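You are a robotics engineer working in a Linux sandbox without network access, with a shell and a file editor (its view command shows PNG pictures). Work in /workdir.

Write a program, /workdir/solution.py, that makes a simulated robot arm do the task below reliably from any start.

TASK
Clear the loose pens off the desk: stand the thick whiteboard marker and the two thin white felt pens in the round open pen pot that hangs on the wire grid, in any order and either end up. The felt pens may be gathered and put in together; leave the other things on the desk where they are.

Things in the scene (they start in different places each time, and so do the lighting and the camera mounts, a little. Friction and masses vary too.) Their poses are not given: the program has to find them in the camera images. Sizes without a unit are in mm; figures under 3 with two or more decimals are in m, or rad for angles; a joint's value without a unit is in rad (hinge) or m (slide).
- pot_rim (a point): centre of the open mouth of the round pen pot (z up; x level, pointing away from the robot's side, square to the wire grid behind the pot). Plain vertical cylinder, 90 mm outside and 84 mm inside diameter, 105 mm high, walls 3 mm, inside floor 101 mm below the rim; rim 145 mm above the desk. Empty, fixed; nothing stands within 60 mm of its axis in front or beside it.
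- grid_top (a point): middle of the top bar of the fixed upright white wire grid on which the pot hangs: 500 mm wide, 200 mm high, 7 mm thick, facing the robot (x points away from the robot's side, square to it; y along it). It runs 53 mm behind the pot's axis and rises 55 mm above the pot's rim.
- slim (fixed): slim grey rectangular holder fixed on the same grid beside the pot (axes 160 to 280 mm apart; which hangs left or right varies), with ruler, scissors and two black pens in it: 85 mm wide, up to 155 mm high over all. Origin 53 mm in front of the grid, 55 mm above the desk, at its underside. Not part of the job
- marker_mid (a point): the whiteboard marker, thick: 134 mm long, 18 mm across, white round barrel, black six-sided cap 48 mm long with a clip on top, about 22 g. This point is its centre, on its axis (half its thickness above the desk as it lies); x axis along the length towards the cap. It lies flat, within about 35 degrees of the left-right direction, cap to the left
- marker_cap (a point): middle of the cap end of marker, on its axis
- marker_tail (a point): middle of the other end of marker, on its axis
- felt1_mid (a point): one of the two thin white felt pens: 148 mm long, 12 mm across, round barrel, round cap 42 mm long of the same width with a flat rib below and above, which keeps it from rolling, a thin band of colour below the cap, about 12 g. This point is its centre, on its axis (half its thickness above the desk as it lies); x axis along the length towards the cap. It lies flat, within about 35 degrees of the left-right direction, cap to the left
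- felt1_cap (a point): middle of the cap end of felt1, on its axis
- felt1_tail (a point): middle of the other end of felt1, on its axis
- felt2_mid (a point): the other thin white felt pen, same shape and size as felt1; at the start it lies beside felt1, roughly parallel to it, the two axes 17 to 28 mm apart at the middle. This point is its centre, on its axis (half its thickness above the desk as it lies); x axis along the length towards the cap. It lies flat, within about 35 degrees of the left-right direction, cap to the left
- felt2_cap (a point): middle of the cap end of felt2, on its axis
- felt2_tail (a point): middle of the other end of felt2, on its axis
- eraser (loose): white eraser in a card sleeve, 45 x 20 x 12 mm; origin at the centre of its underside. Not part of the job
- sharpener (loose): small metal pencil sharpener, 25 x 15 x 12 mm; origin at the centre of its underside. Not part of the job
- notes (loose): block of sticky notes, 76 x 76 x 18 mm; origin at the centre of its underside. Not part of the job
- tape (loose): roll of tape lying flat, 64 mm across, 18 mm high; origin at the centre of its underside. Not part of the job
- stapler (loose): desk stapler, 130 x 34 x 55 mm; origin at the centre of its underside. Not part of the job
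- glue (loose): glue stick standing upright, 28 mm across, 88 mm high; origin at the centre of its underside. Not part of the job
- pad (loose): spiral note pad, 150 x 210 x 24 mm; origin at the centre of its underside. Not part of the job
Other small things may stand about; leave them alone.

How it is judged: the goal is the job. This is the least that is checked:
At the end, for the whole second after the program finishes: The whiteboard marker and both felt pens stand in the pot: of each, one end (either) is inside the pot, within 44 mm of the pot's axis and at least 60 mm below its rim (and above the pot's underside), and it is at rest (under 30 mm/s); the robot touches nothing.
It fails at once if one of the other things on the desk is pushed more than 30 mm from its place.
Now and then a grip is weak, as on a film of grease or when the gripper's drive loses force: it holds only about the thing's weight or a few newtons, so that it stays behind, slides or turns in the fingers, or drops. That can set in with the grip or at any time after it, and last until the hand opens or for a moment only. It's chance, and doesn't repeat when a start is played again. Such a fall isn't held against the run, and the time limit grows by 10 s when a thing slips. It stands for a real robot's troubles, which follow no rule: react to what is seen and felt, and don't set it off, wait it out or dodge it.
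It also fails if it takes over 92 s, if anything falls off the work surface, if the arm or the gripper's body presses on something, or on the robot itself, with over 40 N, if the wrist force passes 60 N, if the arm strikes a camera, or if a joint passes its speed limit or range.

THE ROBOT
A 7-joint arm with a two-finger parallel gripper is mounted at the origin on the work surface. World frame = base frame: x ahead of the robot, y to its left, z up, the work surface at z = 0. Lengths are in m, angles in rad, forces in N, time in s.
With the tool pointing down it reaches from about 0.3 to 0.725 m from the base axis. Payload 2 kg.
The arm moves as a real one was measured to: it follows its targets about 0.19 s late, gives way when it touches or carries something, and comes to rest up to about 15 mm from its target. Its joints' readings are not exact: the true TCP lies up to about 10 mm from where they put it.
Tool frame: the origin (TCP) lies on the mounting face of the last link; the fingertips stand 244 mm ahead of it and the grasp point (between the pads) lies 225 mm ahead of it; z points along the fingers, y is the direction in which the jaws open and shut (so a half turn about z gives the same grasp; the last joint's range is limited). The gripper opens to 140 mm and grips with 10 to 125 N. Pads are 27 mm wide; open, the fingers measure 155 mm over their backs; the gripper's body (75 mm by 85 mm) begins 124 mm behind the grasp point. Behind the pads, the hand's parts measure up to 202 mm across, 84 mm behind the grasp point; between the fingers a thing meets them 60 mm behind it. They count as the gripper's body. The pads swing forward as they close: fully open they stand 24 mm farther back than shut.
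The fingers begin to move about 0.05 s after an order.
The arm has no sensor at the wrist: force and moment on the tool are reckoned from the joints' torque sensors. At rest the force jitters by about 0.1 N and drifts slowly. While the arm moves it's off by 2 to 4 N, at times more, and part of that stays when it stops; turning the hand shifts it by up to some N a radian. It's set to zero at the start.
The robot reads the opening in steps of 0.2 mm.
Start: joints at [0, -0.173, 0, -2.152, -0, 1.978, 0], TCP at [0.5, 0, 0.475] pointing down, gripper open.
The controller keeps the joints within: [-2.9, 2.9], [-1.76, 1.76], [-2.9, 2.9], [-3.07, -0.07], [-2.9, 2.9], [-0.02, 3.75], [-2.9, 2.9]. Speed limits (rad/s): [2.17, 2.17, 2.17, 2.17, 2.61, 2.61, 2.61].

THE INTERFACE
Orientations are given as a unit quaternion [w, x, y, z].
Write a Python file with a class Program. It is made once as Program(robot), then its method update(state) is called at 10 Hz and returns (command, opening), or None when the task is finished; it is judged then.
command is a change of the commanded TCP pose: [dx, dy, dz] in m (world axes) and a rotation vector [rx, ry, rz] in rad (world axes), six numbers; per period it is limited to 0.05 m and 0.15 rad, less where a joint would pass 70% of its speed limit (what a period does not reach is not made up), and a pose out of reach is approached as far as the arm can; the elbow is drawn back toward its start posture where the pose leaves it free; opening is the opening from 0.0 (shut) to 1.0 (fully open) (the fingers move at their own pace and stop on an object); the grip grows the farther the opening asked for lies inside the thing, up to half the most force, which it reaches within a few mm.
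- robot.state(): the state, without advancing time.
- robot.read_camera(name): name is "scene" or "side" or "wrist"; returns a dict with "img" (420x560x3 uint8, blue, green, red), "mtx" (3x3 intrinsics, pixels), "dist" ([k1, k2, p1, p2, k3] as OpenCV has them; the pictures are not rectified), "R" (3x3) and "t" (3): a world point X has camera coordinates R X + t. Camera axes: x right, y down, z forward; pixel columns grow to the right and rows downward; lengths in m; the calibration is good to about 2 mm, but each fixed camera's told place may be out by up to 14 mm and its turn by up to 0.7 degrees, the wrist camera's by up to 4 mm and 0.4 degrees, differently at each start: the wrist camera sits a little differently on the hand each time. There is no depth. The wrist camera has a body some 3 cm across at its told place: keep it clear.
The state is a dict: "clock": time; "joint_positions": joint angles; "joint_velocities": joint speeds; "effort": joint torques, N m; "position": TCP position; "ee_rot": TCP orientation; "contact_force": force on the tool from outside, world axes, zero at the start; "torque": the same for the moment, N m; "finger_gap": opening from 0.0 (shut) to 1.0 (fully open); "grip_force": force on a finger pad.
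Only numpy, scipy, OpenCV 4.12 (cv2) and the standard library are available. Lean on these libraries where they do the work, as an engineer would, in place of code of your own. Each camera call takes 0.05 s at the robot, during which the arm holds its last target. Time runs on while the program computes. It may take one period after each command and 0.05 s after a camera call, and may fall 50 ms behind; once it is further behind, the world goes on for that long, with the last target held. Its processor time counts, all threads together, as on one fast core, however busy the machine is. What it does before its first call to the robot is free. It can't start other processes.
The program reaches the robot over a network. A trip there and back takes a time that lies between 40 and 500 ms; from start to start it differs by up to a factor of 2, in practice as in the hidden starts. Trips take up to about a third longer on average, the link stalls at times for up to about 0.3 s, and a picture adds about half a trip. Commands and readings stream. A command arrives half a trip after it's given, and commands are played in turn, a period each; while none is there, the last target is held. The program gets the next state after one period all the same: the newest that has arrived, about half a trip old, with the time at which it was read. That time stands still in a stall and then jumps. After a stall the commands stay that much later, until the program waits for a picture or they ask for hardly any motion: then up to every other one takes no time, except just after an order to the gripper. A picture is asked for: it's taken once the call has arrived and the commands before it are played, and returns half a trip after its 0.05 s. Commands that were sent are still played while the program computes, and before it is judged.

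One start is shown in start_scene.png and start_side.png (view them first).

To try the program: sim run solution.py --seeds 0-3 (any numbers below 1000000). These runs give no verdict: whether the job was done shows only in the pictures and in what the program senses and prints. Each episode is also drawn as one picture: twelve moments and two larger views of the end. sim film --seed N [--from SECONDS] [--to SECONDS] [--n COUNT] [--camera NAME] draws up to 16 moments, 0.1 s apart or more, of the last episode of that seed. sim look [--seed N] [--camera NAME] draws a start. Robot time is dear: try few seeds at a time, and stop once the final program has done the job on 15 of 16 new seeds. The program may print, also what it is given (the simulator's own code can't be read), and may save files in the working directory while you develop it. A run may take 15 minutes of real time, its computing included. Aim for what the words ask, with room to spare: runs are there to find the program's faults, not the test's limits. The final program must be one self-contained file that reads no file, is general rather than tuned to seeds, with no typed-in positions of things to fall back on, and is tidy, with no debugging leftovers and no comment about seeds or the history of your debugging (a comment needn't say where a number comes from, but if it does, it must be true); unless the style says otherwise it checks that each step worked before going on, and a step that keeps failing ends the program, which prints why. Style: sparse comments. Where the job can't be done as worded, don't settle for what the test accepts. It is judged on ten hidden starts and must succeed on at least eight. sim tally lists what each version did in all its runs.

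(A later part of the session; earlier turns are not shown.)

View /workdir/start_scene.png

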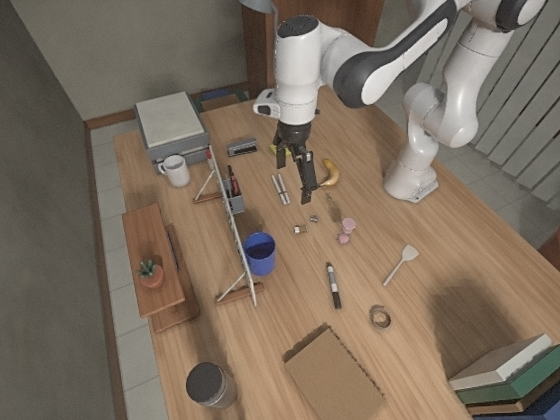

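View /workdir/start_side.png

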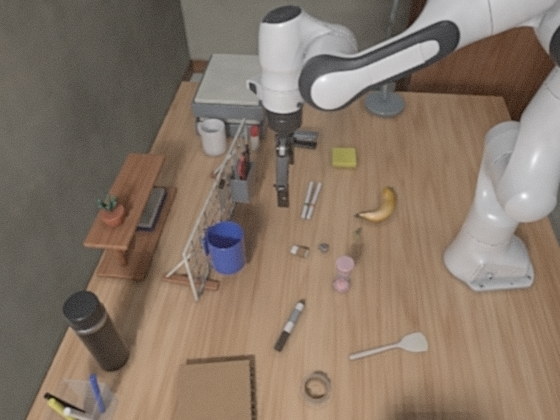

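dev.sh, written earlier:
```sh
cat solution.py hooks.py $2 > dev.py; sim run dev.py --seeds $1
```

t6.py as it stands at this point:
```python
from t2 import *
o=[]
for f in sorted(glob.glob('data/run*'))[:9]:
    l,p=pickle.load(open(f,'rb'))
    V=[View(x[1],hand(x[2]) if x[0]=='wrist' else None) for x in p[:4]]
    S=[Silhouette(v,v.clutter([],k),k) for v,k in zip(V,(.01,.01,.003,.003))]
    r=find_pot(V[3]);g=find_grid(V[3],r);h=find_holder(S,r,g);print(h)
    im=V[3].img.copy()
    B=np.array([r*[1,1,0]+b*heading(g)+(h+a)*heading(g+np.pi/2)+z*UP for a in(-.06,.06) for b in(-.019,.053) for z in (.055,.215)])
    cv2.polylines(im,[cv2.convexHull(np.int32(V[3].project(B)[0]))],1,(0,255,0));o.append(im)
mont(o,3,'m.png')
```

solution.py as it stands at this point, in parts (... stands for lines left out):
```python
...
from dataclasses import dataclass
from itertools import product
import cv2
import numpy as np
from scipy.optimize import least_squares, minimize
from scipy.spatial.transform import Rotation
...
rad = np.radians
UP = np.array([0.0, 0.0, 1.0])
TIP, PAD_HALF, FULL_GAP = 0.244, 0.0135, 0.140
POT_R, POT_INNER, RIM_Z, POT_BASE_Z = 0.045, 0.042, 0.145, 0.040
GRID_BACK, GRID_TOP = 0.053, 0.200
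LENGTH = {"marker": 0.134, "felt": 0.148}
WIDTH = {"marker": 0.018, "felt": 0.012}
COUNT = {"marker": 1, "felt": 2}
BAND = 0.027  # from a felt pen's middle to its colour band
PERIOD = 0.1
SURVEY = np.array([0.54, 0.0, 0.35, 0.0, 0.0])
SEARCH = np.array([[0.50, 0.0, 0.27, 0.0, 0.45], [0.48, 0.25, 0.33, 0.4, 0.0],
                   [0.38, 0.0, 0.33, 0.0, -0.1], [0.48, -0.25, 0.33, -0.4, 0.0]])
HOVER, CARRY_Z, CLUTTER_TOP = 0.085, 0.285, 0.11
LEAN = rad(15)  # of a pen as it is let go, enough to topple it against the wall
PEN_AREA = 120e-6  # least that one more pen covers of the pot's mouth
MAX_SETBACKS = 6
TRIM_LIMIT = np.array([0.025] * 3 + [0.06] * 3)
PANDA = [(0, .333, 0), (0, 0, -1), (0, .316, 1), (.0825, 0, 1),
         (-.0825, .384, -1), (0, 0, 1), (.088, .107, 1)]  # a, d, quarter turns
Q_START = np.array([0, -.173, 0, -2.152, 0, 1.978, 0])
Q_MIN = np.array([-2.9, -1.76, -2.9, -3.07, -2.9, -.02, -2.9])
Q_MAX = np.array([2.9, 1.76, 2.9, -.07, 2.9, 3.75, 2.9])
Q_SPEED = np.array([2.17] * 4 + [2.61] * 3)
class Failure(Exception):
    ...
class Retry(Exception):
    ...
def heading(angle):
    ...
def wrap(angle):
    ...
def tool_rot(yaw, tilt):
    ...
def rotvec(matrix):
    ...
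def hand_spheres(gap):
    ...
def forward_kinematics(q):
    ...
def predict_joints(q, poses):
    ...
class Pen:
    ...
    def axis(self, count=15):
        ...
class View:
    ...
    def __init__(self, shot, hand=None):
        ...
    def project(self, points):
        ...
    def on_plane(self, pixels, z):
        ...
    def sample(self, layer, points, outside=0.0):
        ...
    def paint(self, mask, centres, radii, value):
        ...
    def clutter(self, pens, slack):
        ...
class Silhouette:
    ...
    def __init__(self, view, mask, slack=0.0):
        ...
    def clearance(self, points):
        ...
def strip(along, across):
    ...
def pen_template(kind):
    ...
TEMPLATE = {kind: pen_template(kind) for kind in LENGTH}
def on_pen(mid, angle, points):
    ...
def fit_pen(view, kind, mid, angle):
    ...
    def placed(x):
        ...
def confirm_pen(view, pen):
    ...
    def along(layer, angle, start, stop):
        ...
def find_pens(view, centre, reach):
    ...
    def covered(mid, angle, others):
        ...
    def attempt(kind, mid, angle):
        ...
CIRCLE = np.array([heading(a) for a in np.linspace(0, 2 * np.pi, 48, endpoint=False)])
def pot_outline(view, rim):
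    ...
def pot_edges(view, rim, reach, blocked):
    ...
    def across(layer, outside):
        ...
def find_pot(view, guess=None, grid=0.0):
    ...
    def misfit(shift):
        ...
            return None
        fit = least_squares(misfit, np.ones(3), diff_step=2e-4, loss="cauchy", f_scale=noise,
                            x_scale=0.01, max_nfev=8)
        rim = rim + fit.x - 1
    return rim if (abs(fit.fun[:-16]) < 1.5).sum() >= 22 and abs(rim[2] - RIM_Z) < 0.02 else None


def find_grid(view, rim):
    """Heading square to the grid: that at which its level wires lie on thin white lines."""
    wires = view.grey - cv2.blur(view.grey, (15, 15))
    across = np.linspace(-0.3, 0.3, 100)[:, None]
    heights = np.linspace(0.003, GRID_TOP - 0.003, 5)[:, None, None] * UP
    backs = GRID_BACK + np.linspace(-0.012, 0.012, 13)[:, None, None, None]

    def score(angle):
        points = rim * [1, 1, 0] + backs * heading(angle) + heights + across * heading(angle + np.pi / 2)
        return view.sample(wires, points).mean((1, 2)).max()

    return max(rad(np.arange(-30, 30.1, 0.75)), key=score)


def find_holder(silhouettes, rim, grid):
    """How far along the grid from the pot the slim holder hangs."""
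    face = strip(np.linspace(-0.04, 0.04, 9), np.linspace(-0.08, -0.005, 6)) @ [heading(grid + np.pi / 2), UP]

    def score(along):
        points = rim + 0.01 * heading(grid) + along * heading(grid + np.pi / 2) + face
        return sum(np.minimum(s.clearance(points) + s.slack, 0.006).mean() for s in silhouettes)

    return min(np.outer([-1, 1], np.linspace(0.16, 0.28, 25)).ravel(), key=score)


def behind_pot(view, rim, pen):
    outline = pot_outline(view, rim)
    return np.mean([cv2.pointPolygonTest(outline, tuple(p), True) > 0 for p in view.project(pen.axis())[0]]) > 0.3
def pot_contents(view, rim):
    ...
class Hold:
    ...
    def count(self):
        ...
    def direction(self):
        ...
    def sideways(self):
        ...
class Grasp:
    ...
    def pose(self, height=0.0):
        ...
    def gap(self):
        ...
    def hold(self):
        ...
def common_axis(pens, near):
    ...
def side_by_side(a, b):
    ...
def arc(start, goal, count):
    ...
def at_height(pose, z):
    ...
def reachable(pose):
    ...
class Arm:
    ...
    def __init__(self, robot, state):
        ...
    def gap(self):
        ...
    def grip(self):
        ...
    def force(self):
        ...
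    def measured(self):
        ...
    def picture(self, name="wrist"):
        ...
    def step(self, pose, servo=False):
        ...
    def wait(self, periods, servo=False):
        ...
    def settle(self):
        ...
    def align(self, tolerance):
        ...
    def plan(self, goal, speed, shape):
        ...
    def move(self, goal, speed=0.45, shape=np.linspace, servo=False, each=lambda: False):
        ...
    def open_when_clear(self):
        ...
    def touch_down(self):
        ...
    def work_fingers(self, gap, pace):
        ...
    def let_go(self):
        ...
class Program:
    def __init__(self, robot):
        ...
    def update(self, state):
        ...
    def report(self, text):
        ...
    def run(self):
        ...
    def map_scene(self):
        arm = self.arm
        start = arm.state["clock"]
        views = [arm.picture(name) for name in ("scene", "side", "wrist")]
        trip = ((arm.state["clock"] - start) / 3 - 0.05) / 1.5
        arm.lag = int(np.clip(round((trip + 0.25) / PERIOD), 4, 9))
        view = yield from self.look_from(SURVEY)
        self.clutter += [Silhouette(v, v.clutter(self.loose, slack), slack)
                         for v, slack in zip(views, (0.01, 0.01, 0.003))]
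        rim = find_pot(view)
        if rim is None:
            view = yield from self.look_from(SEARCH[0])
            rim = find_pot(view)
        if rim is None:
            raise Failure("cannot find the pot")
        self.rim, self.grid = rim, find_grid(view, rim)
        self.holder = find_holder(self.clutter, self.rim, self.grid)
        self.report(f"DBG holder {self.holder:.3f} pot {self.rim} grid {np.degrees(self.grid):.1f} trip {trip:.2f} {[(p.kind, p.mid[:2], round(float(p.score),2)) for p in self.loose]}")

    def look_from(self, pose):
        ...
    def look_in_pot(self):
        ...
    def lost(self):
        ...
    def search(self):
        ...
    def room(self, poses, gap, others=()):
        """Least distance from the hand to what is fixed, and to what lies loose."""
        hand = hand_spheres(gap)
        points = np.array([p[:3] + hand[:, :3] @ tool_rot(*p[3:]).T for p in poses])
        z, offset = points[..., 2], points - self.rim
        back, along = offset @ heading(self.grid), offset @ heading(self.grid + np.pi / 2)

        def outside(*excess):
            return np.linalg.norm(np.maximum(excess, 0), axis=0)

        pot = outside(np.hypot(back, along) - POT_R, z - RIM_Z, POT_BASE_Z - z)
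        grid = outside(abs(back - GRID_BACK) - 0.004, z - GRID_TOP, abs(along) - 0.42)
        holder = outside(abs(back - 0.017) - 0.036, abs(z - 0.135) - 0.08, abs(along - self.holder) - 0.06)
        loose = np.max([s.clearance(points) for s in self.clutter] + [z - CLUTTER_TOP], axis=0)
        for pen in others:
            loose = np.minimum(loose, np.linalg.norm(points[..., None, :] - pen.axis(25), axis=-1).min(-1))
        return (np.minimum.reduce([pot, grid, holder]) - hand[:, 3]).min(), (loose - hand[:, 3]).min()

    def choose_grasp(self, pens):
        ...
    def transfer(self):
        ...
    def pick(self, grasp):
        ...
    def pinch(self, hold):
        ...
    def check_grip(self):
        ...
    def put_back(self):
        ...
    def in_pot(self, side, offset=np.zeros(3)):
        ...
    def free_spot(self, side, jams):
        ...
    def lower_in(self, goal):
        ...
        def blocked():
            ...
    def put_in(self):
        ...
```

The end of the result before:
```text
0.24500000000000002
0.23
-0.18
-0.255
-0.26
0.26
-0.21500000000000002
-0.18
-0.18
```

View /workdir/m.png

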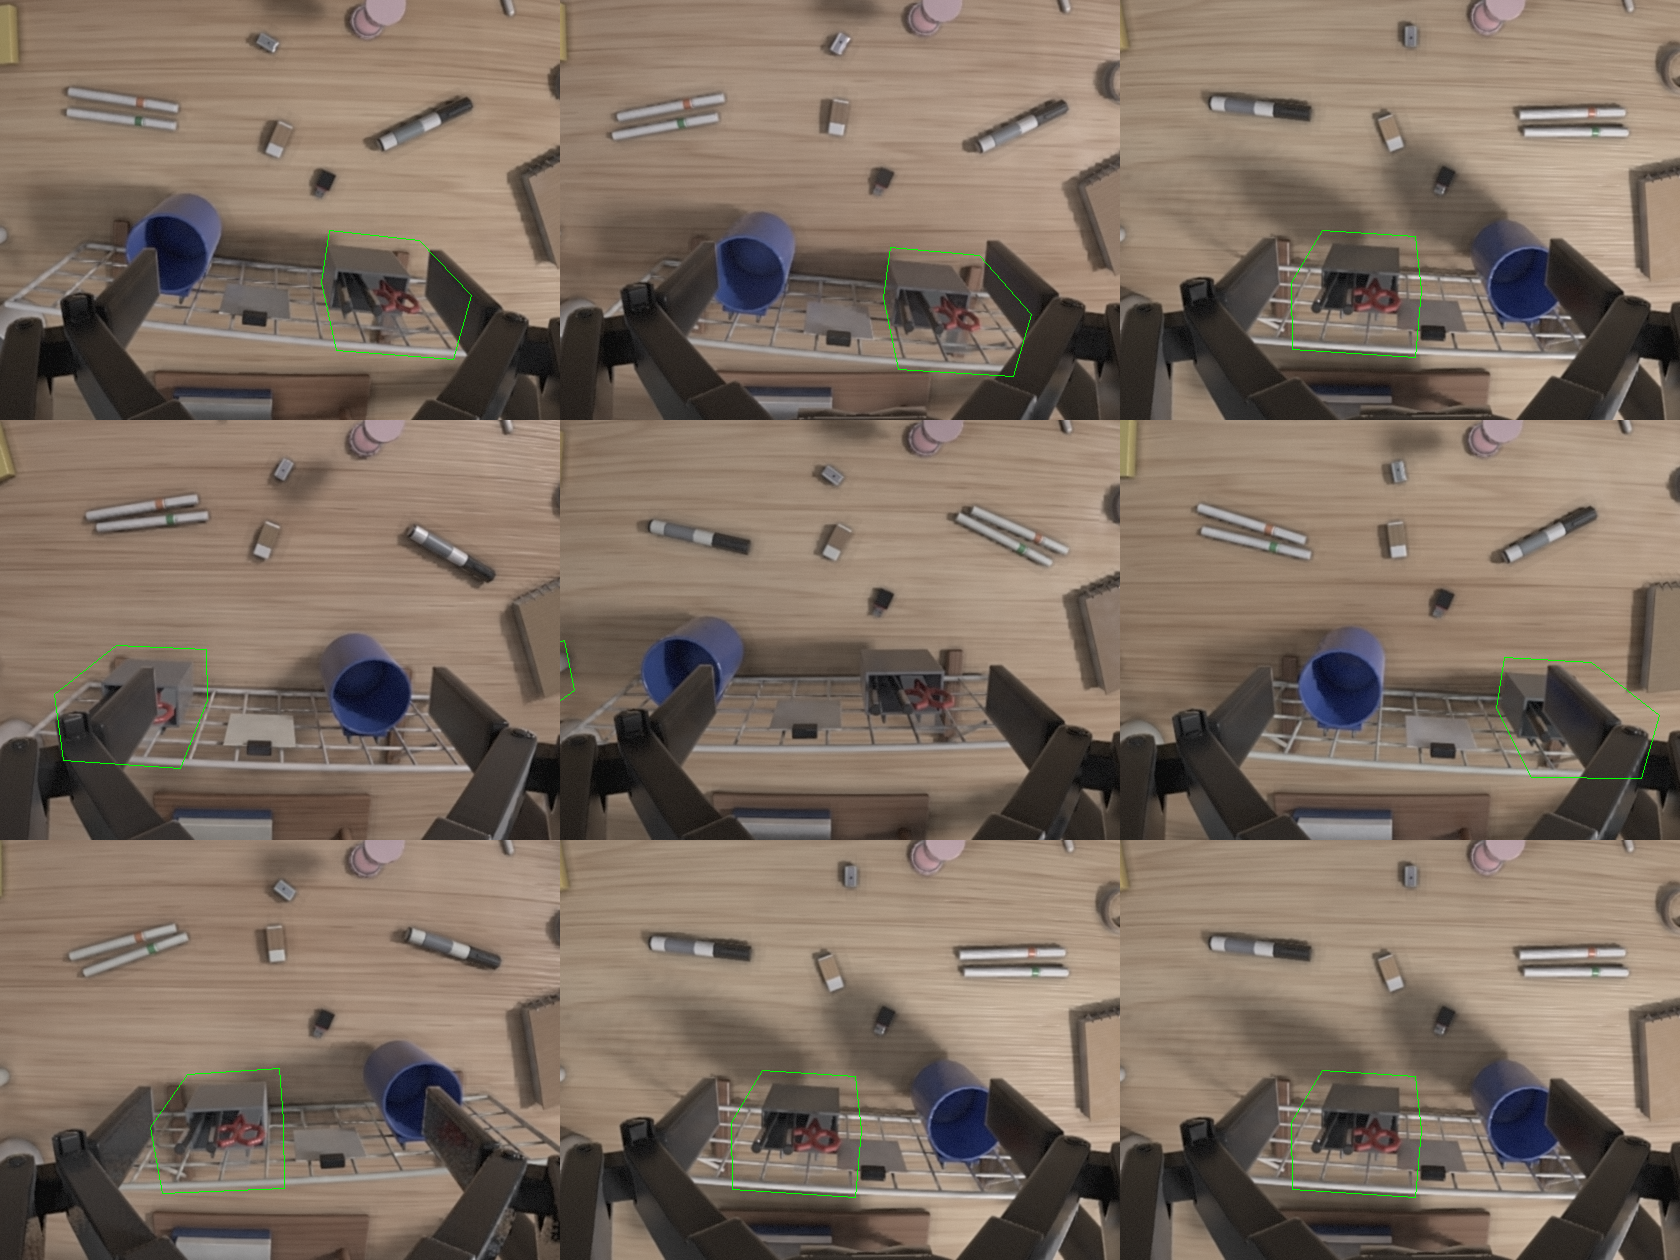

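```bash
cd /workdir; cat > ed.py <<'E'
s=open('solution.py').read()
def rep(a,b,new):
    global s
    i=s.index(a);j=s.index(b,i);s=s[:i]+new+s[j:]
def sub(a,b):
    global s
    assert a in s,a
    s=s.replace(a,b)
def save(): open('solution.py','w').write(s)
E
python3 - <<'E'
exec(open('ed.py').read())
rep("def find_grid","def find_holder",'''def find_grid(view, rim):
    """Heading square to the grid, at which its level wires lie on thin white lines, and the
    side of the pot to which it runs farther."""
    wires = view.grey - cv2.blur(view.grey, (15, 15))
    across = np.linspace(-0.36, 0.36, 120)
    heights = np.linspace(0.003, GRID_TOP - 0.003, 5)[:, None, None] * UP
    backs = GRID_BACK + np.linspace(-0.012, 0.012, 13)[:, None, None, None]

    def profile(angle):
        points = rim * [1, 1, 0] + backs * heading(angle) + heights + np.outer(across, heading(angle + np.pi / 2))
        return max(view.sample(wires, points).mean(1), key=np.sum)

    angle = max(rad(np.arange(-30, 30.1, 0.75)), key=lambda a: profile(a).sum())
    return angle, np.sign(profile(angle) @ across)


''')
sub("def find_holder(silhouettes, rim, grid):","def find_holder(silhouettes, rim, grid, side):")
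sub("np.outer([-1, 1], np.linspace(0.16, 0.28, 25)).ravel()","side * np.linspace(0.16, 0.28, 25)")
sub("self.rim, self.grid = rim, find_grid(view, rim)","self.rim, (self.grid, side) = rim, find_grid(view, rim)")
sub("find_holder(self.clutter, self.rim, self.grid)","find_holder(self.clutter, self.rim, self.grid, side)")
sub("abs(back - 0.017) - 0.036","abs(back - 0.022) - 0.031")
save()
E
sed -i 's/g=find_grid(V\[3\],r);h=find_holder(S,r,g);print(h)/g,sd=find_grid(V[3],r);h=find_holder(S,r,g,sd);print(h,np.degrees(g))/' t6.py; python3 t6.py; sh dev.sh 3-6
```

```text
0.24500000000000002 -6.75
0.22000000000000003 -6.75
-0.18 -3.7499999999999996
-0.255 -2.25
0.255 0.7500000000000001
0.26 -3.7499999999999996
-0.21500000000000002 3.7499999999999996
-0.18 -3.7499999999999996
-0.18 -3.7499999999999996
seed 3: ran (42.03 s, 0.92 s of it while the program computed)
  peaks (forces smoothed over 0.04 s; joint_speed as a share of its limit): {'wrist_N': 8.84, 'joint_speed': 0.61}
  printed:
      2.0 s: DBG holder 0.255 pot [ 0.6209 -0.1802  0.1475] grid 0.8 trip 0.08 [('marker', array([ 0.4754, -0.1958]), 0.76), ('felt', array([0.4795, 0.2172]), 0.89), ('felt', array([0.4665, 0.2378]), 0.82)]
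      2.0 s: DBG grasp 1 [ 0.4754 -0.1958  0.0077 -1.8319 -0.6109] 0.0 0.050 room [0.0679 0.0013 1.8182]
      8.6 s: DBG corr [-0.0068  0.0098  0.      0.0654  0.    ] down [-0.0009  0.0005  0.0003] F [-3.1854 -3.0767  4.6576]
      9.6 s: DBG shut gap 0.0152 35.0
     13.9 s: DBG rim [ 0.6228 -0.1697  0.1524] gap 0.0152 34.2 hold marker 0.960 [0.067] [1.]
     13.9 s: DBG offset [ 0.006  -0.0104  0.    ] 0.0031
     16.9 s: DBG in [ 0.0038 -0.001   0.0053] F [-0.9005 -0.9603 -0.4099] rest -1.3 gap 0.0152 34.2
     20.2 s: DBG inspect [ 0.6173 -0.1753  0.1502] area 500
     20.2 s: 1 marker put in
     20.2 s: DBG grasp 2 [ 0.473   0.2275  0.0077  1.1826 -0.6109] 0.0 0.064 room [0.1013 0.0157 0.473 ]
     26.7 s: DBG corr [-0.0031  0.0051  0.      0.0103  0.    ] down [-0.0013 -0.0009  0.0025] F [-1.3809  0.7735  4.4848]
     27.7 s: DBG shut gap 0.0225 16.2
     31.9 s: DBG rim [ 0.6152 -0.1668  0.1434] gap 0.0222 11.5 hold felt 0.960 [0.0676 0.0804] [-1. -1.]
     31.9 s: DBG offset [ 0.006  -0.0104  0.    ] 0.0155
     35.6 s: DBG in [0.0022 0.0004 0.0033] F [-1.4734 -0.9389 -1.1806] rest -1.9 gap 0.0222 11.5
     38.5 s: DBG inspect [ 0.6181 -0.1736  0.151 ] area 2200
     38.5 s: 2 felt put in
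     40.5 s: all pens are in the pot
    data/run_179921888562.pkl
seed 4: ran (40.88 s, 0.84 s of it while the program computed)
  peaks (forces smoothed over 0.04 s; joint_speed as a share of its limit): {'wrist_N': 15.11, 'joint_speed': 0.62}
  printed:
      2.1 s: DBG holder 0.220 pot [ 0.643  -0.1111  0.1474] grid -6.8 trip 0.10 [('felt', array([ 0.4872, -0.2454]), 0.88), ('marker', array([0.4876, 0.2412]), 0.74), ('felt', array([ 0.4622, -0.2363]), 0.8)]
      2.1 s: DBG grasp 1 [ 0.4876  0.2412  0.0077  1.9958 -0.6109] 0.0 0.050 room [0.1675 0.0381 0.7983]
      8.9 s: DBG corr [0.0004 0.0059 0.     0.0283 0.    ] down [-0.0019 -0.0007  0.0042] F [4.297  1.77   8.9695]
      9.9 s: DBG shut gap 0.0152 35.3
     14.5 s: DBG rim [ 0.6369 -0.1031  0.146 ] gap 0.0152 34.3 hold marker 0.960 [0.067] [-1.]
     14.5 s: DBG offset [0.0085 0.0085 0.    ] 0.0031
     17.8 s: DBG in [-0.0012  0.0003  0.0034] F [ 3.4884 -0.6504 -1.6983] rest -1.6 gap 0.0152 34.3
     20.7 s: DBG inspect [ 0.6392 -0.108   0.1481] area 425
     20.7 s: 1 marker put in
     20.7 s: DBG grasp 2 [ 0.4747 -0.2409  0.0077  1.7204 -0.6109] 0.0 0.067 room [0.0674 0.029  0.6882]
     25.8 s: DBG corr [0.0038 0.0048 0.     0.0167 0.    ] down [ 0.0024 -0.002   0.0017] F [ 0.0368  4.9764 12.9563]
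     26.9 s: DBG shut gap 0.0225 17.7
     30.3 s: DBG rim [ 0.6376 -0.1024  0.1443] gap 0.0222 12.2 hold felt 0.960 [0.0655 0.0825] [-1. -1.]
     30.3 s: DBG offset [ 0.0113 -0.0113  0.    ] 0.0082
     33.8 s: DBG in [-0.0023  0.0009  0.0044] F [ 3.5652 -0.7238 -1.3563] rest -2.9 gap 0.0222 12.2
     37.0 s: DBG inspect [ 0.6392 -0.108   0.148 ] area 1504
     37.0 s: 2 felt put in
     39.4 s: all pens are in the pot
    data/run_179921888925.pkl
seed 5: ran (37.13 s, 0.86 s of it while the program computed)
  peaks (forces smoothed over 0.04 s; joint_speed as a share of its limit): {'wrist_N': 13.6, 'joint_speed': 0.63}
  printed:
      2.1 s: DBG holder -0.180 pot [0.6542 0.1326 0.1463] grid -3.7 trip 0.10 [('felt', array([0.4941, 0.2337]), 0.94), ('marker', array([ 0.4644, -0.1938]), 0.78), ('felt', array([0.4699, 0.2261]), 0.87)]
      2.1 s: DBG grasp 1 [ 0.4644 -0.1938  0.0077  1.4164 -0.6109] 0.0 0.050 room [0.0513 0.0119 0.5665]
      7.3 s: DBG corr [0.0042 0.0013 0.     0.0708 0.    ] down [-0.0027 -0.0002  0.0034] F [-6.9066  0.2927  8.3223]
      8.4 s: DBG shut gap 0.0152 34.9
     11.8 s: DBG rim [0.6468 0.1412 0.1448] gap 0.0152 34.2 hold marker 0.960 [0.067] [-1.]
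     11.8 s: DBG offset [0.006  0.0104 0.    ] 0.0031
     14.2 s: DBG in [-0.0002  0.0018 -0.0008] F [-2.9111 -5.1692 -1.5474] rest -3.0 gap 0.0152 34.2
     17.2 s: DBG inspect [0.6498 0.1357 0.1479] area 357
     17.2 s: 1 marker put in
     17.2 s: DBG grasp 2 [ 0.482   0.2299  0.0077 -1.5348 -0.6109] 0.0 0.068 room [0.047  0.0342 0.6139]
     23.1 s: DBG corr [-0.0042  0.008   0.      0.0111  0.    ] down [-0.0013 -0.0005 -0.0008] F [-1.2776 -8.9181  8.5005]
     24.2 s: DBG shut gap 0.0225 16.4
     28.1 s: DBG rim [0.6583 0.1441 0.1497] gap 0.0222 12.5 hold felt 0.960 [0.0773 0.0707] [1. 1.]
     28.1 s: DBG offset [-0.0085 -0.0085  0.    ] 0.0175
     30.7 s: DBG in [0.0008 0.0002 0.0029] F [ 0.6598  1.8792 -2.2957] rest -2.0 gap 0.0222 12.5
     33.5 s: DBG inspect [0.651  0.1395 0.1483] area 1387
     33.5 s: 2 felt put in
     35.6 s: all pens are in the pot
    data/run_179921888045.pkl
seed 6: ran (38.18 s, 0.9 s of it while the program computed)
  peaks (forces smoothed over 0.04 s; joint_speed as a share of its limit): {'wrist_N': 14.11, 'joint_speed': 0.58}
  printed:
      2.1 s: DBG holder -0.255 pot [0.6449 0.0937 0.1473] grid -2.2 trip 0.07 [('felt', array([ 0.4553, -0.1779]), 0.9), ('marker', array([0.4983, 0.2276]), 0.8), ('felt', array([ 0.4373, -0.191 ]), 0.8)]
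      2.1 s: DBG grasp 1 [ 0.4983  0.2276  0.0077  1.0879 -0.6109] 0.0 0.050 room [0.029  0.0337 0.4351]
      8.1 s: DBG corr [-0.0071  0.0044  0.      0.0662  0.    ] down [-0.0031 -0.0016  0.0037] F [-8.4176 -1.6366  9.5483]
      9.1 s: DBG shut gap 0.0166 19.6
     13.4 s: DBG rim [0.6342 0.0978 0.1509] gap 0.0166 17.1 hold marker 0.960 [0.067] [-1.]
     13.4 s: DBG offset [0.006  0.0104 0.    ] 0.0031
     16.1 s: DBG in [-0.0038 -0.0001  0.0029] F [-4.7095  0.1118  2.2745] rest 1.0 gap 0.0166 17.2
     19.2 s: DBG inspect [0.6391 0.0966 0.151 ] area 594
     19.2 s: 1 marker put in
     19.2 s: DBG grasp 2 [ 0.4463 -0.1845  0.0077  1.6737 -0.6109] 0.0 0.063 room [0.1033 0.0149 0.6695]
     24.3 s: DBG corr [0.0018 0.0078 0.     0.0206 0.    ] down [ 0.0018 -0.0006  0.0019] F [-10.9827  -0.115    9.2027]
     25.3 s: DBG shut gap 0.0225 17.4
     28.3 s: DBG rim [0.6347 0.0989 0.1489] gap 0.0225 16.0 hold felt 0.960 [0.0766 0.0714] [-1. -1.]
     28.3 s: DBG offset [ 0.0139 -0.008   0.    ] 0.0086
     31.6 s: DBG in [-0.0023  0.0002  0.0041] F [-4.4774  0.3682  0.8422] rest -0.3 gap 0.0225 16.0
     34.5 s: DBG inspect [0.6392 0.0967 0.1511] area 1756
     34.5 s: 2 felt put in
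     36.7 s: all pens are in the pot
    data/run_179921888663.pkl
seed 3 drawn, picture: /workdir/pics/film_17_3.png
seed 4 drawn, picture: /workdir/pics/film_17_4.png
seed 5 drawn, picture: /workdir/pics/film_17_5.png
seed 6 drawn, picture: /workdir/pics/film_17_6.png
4 run
```

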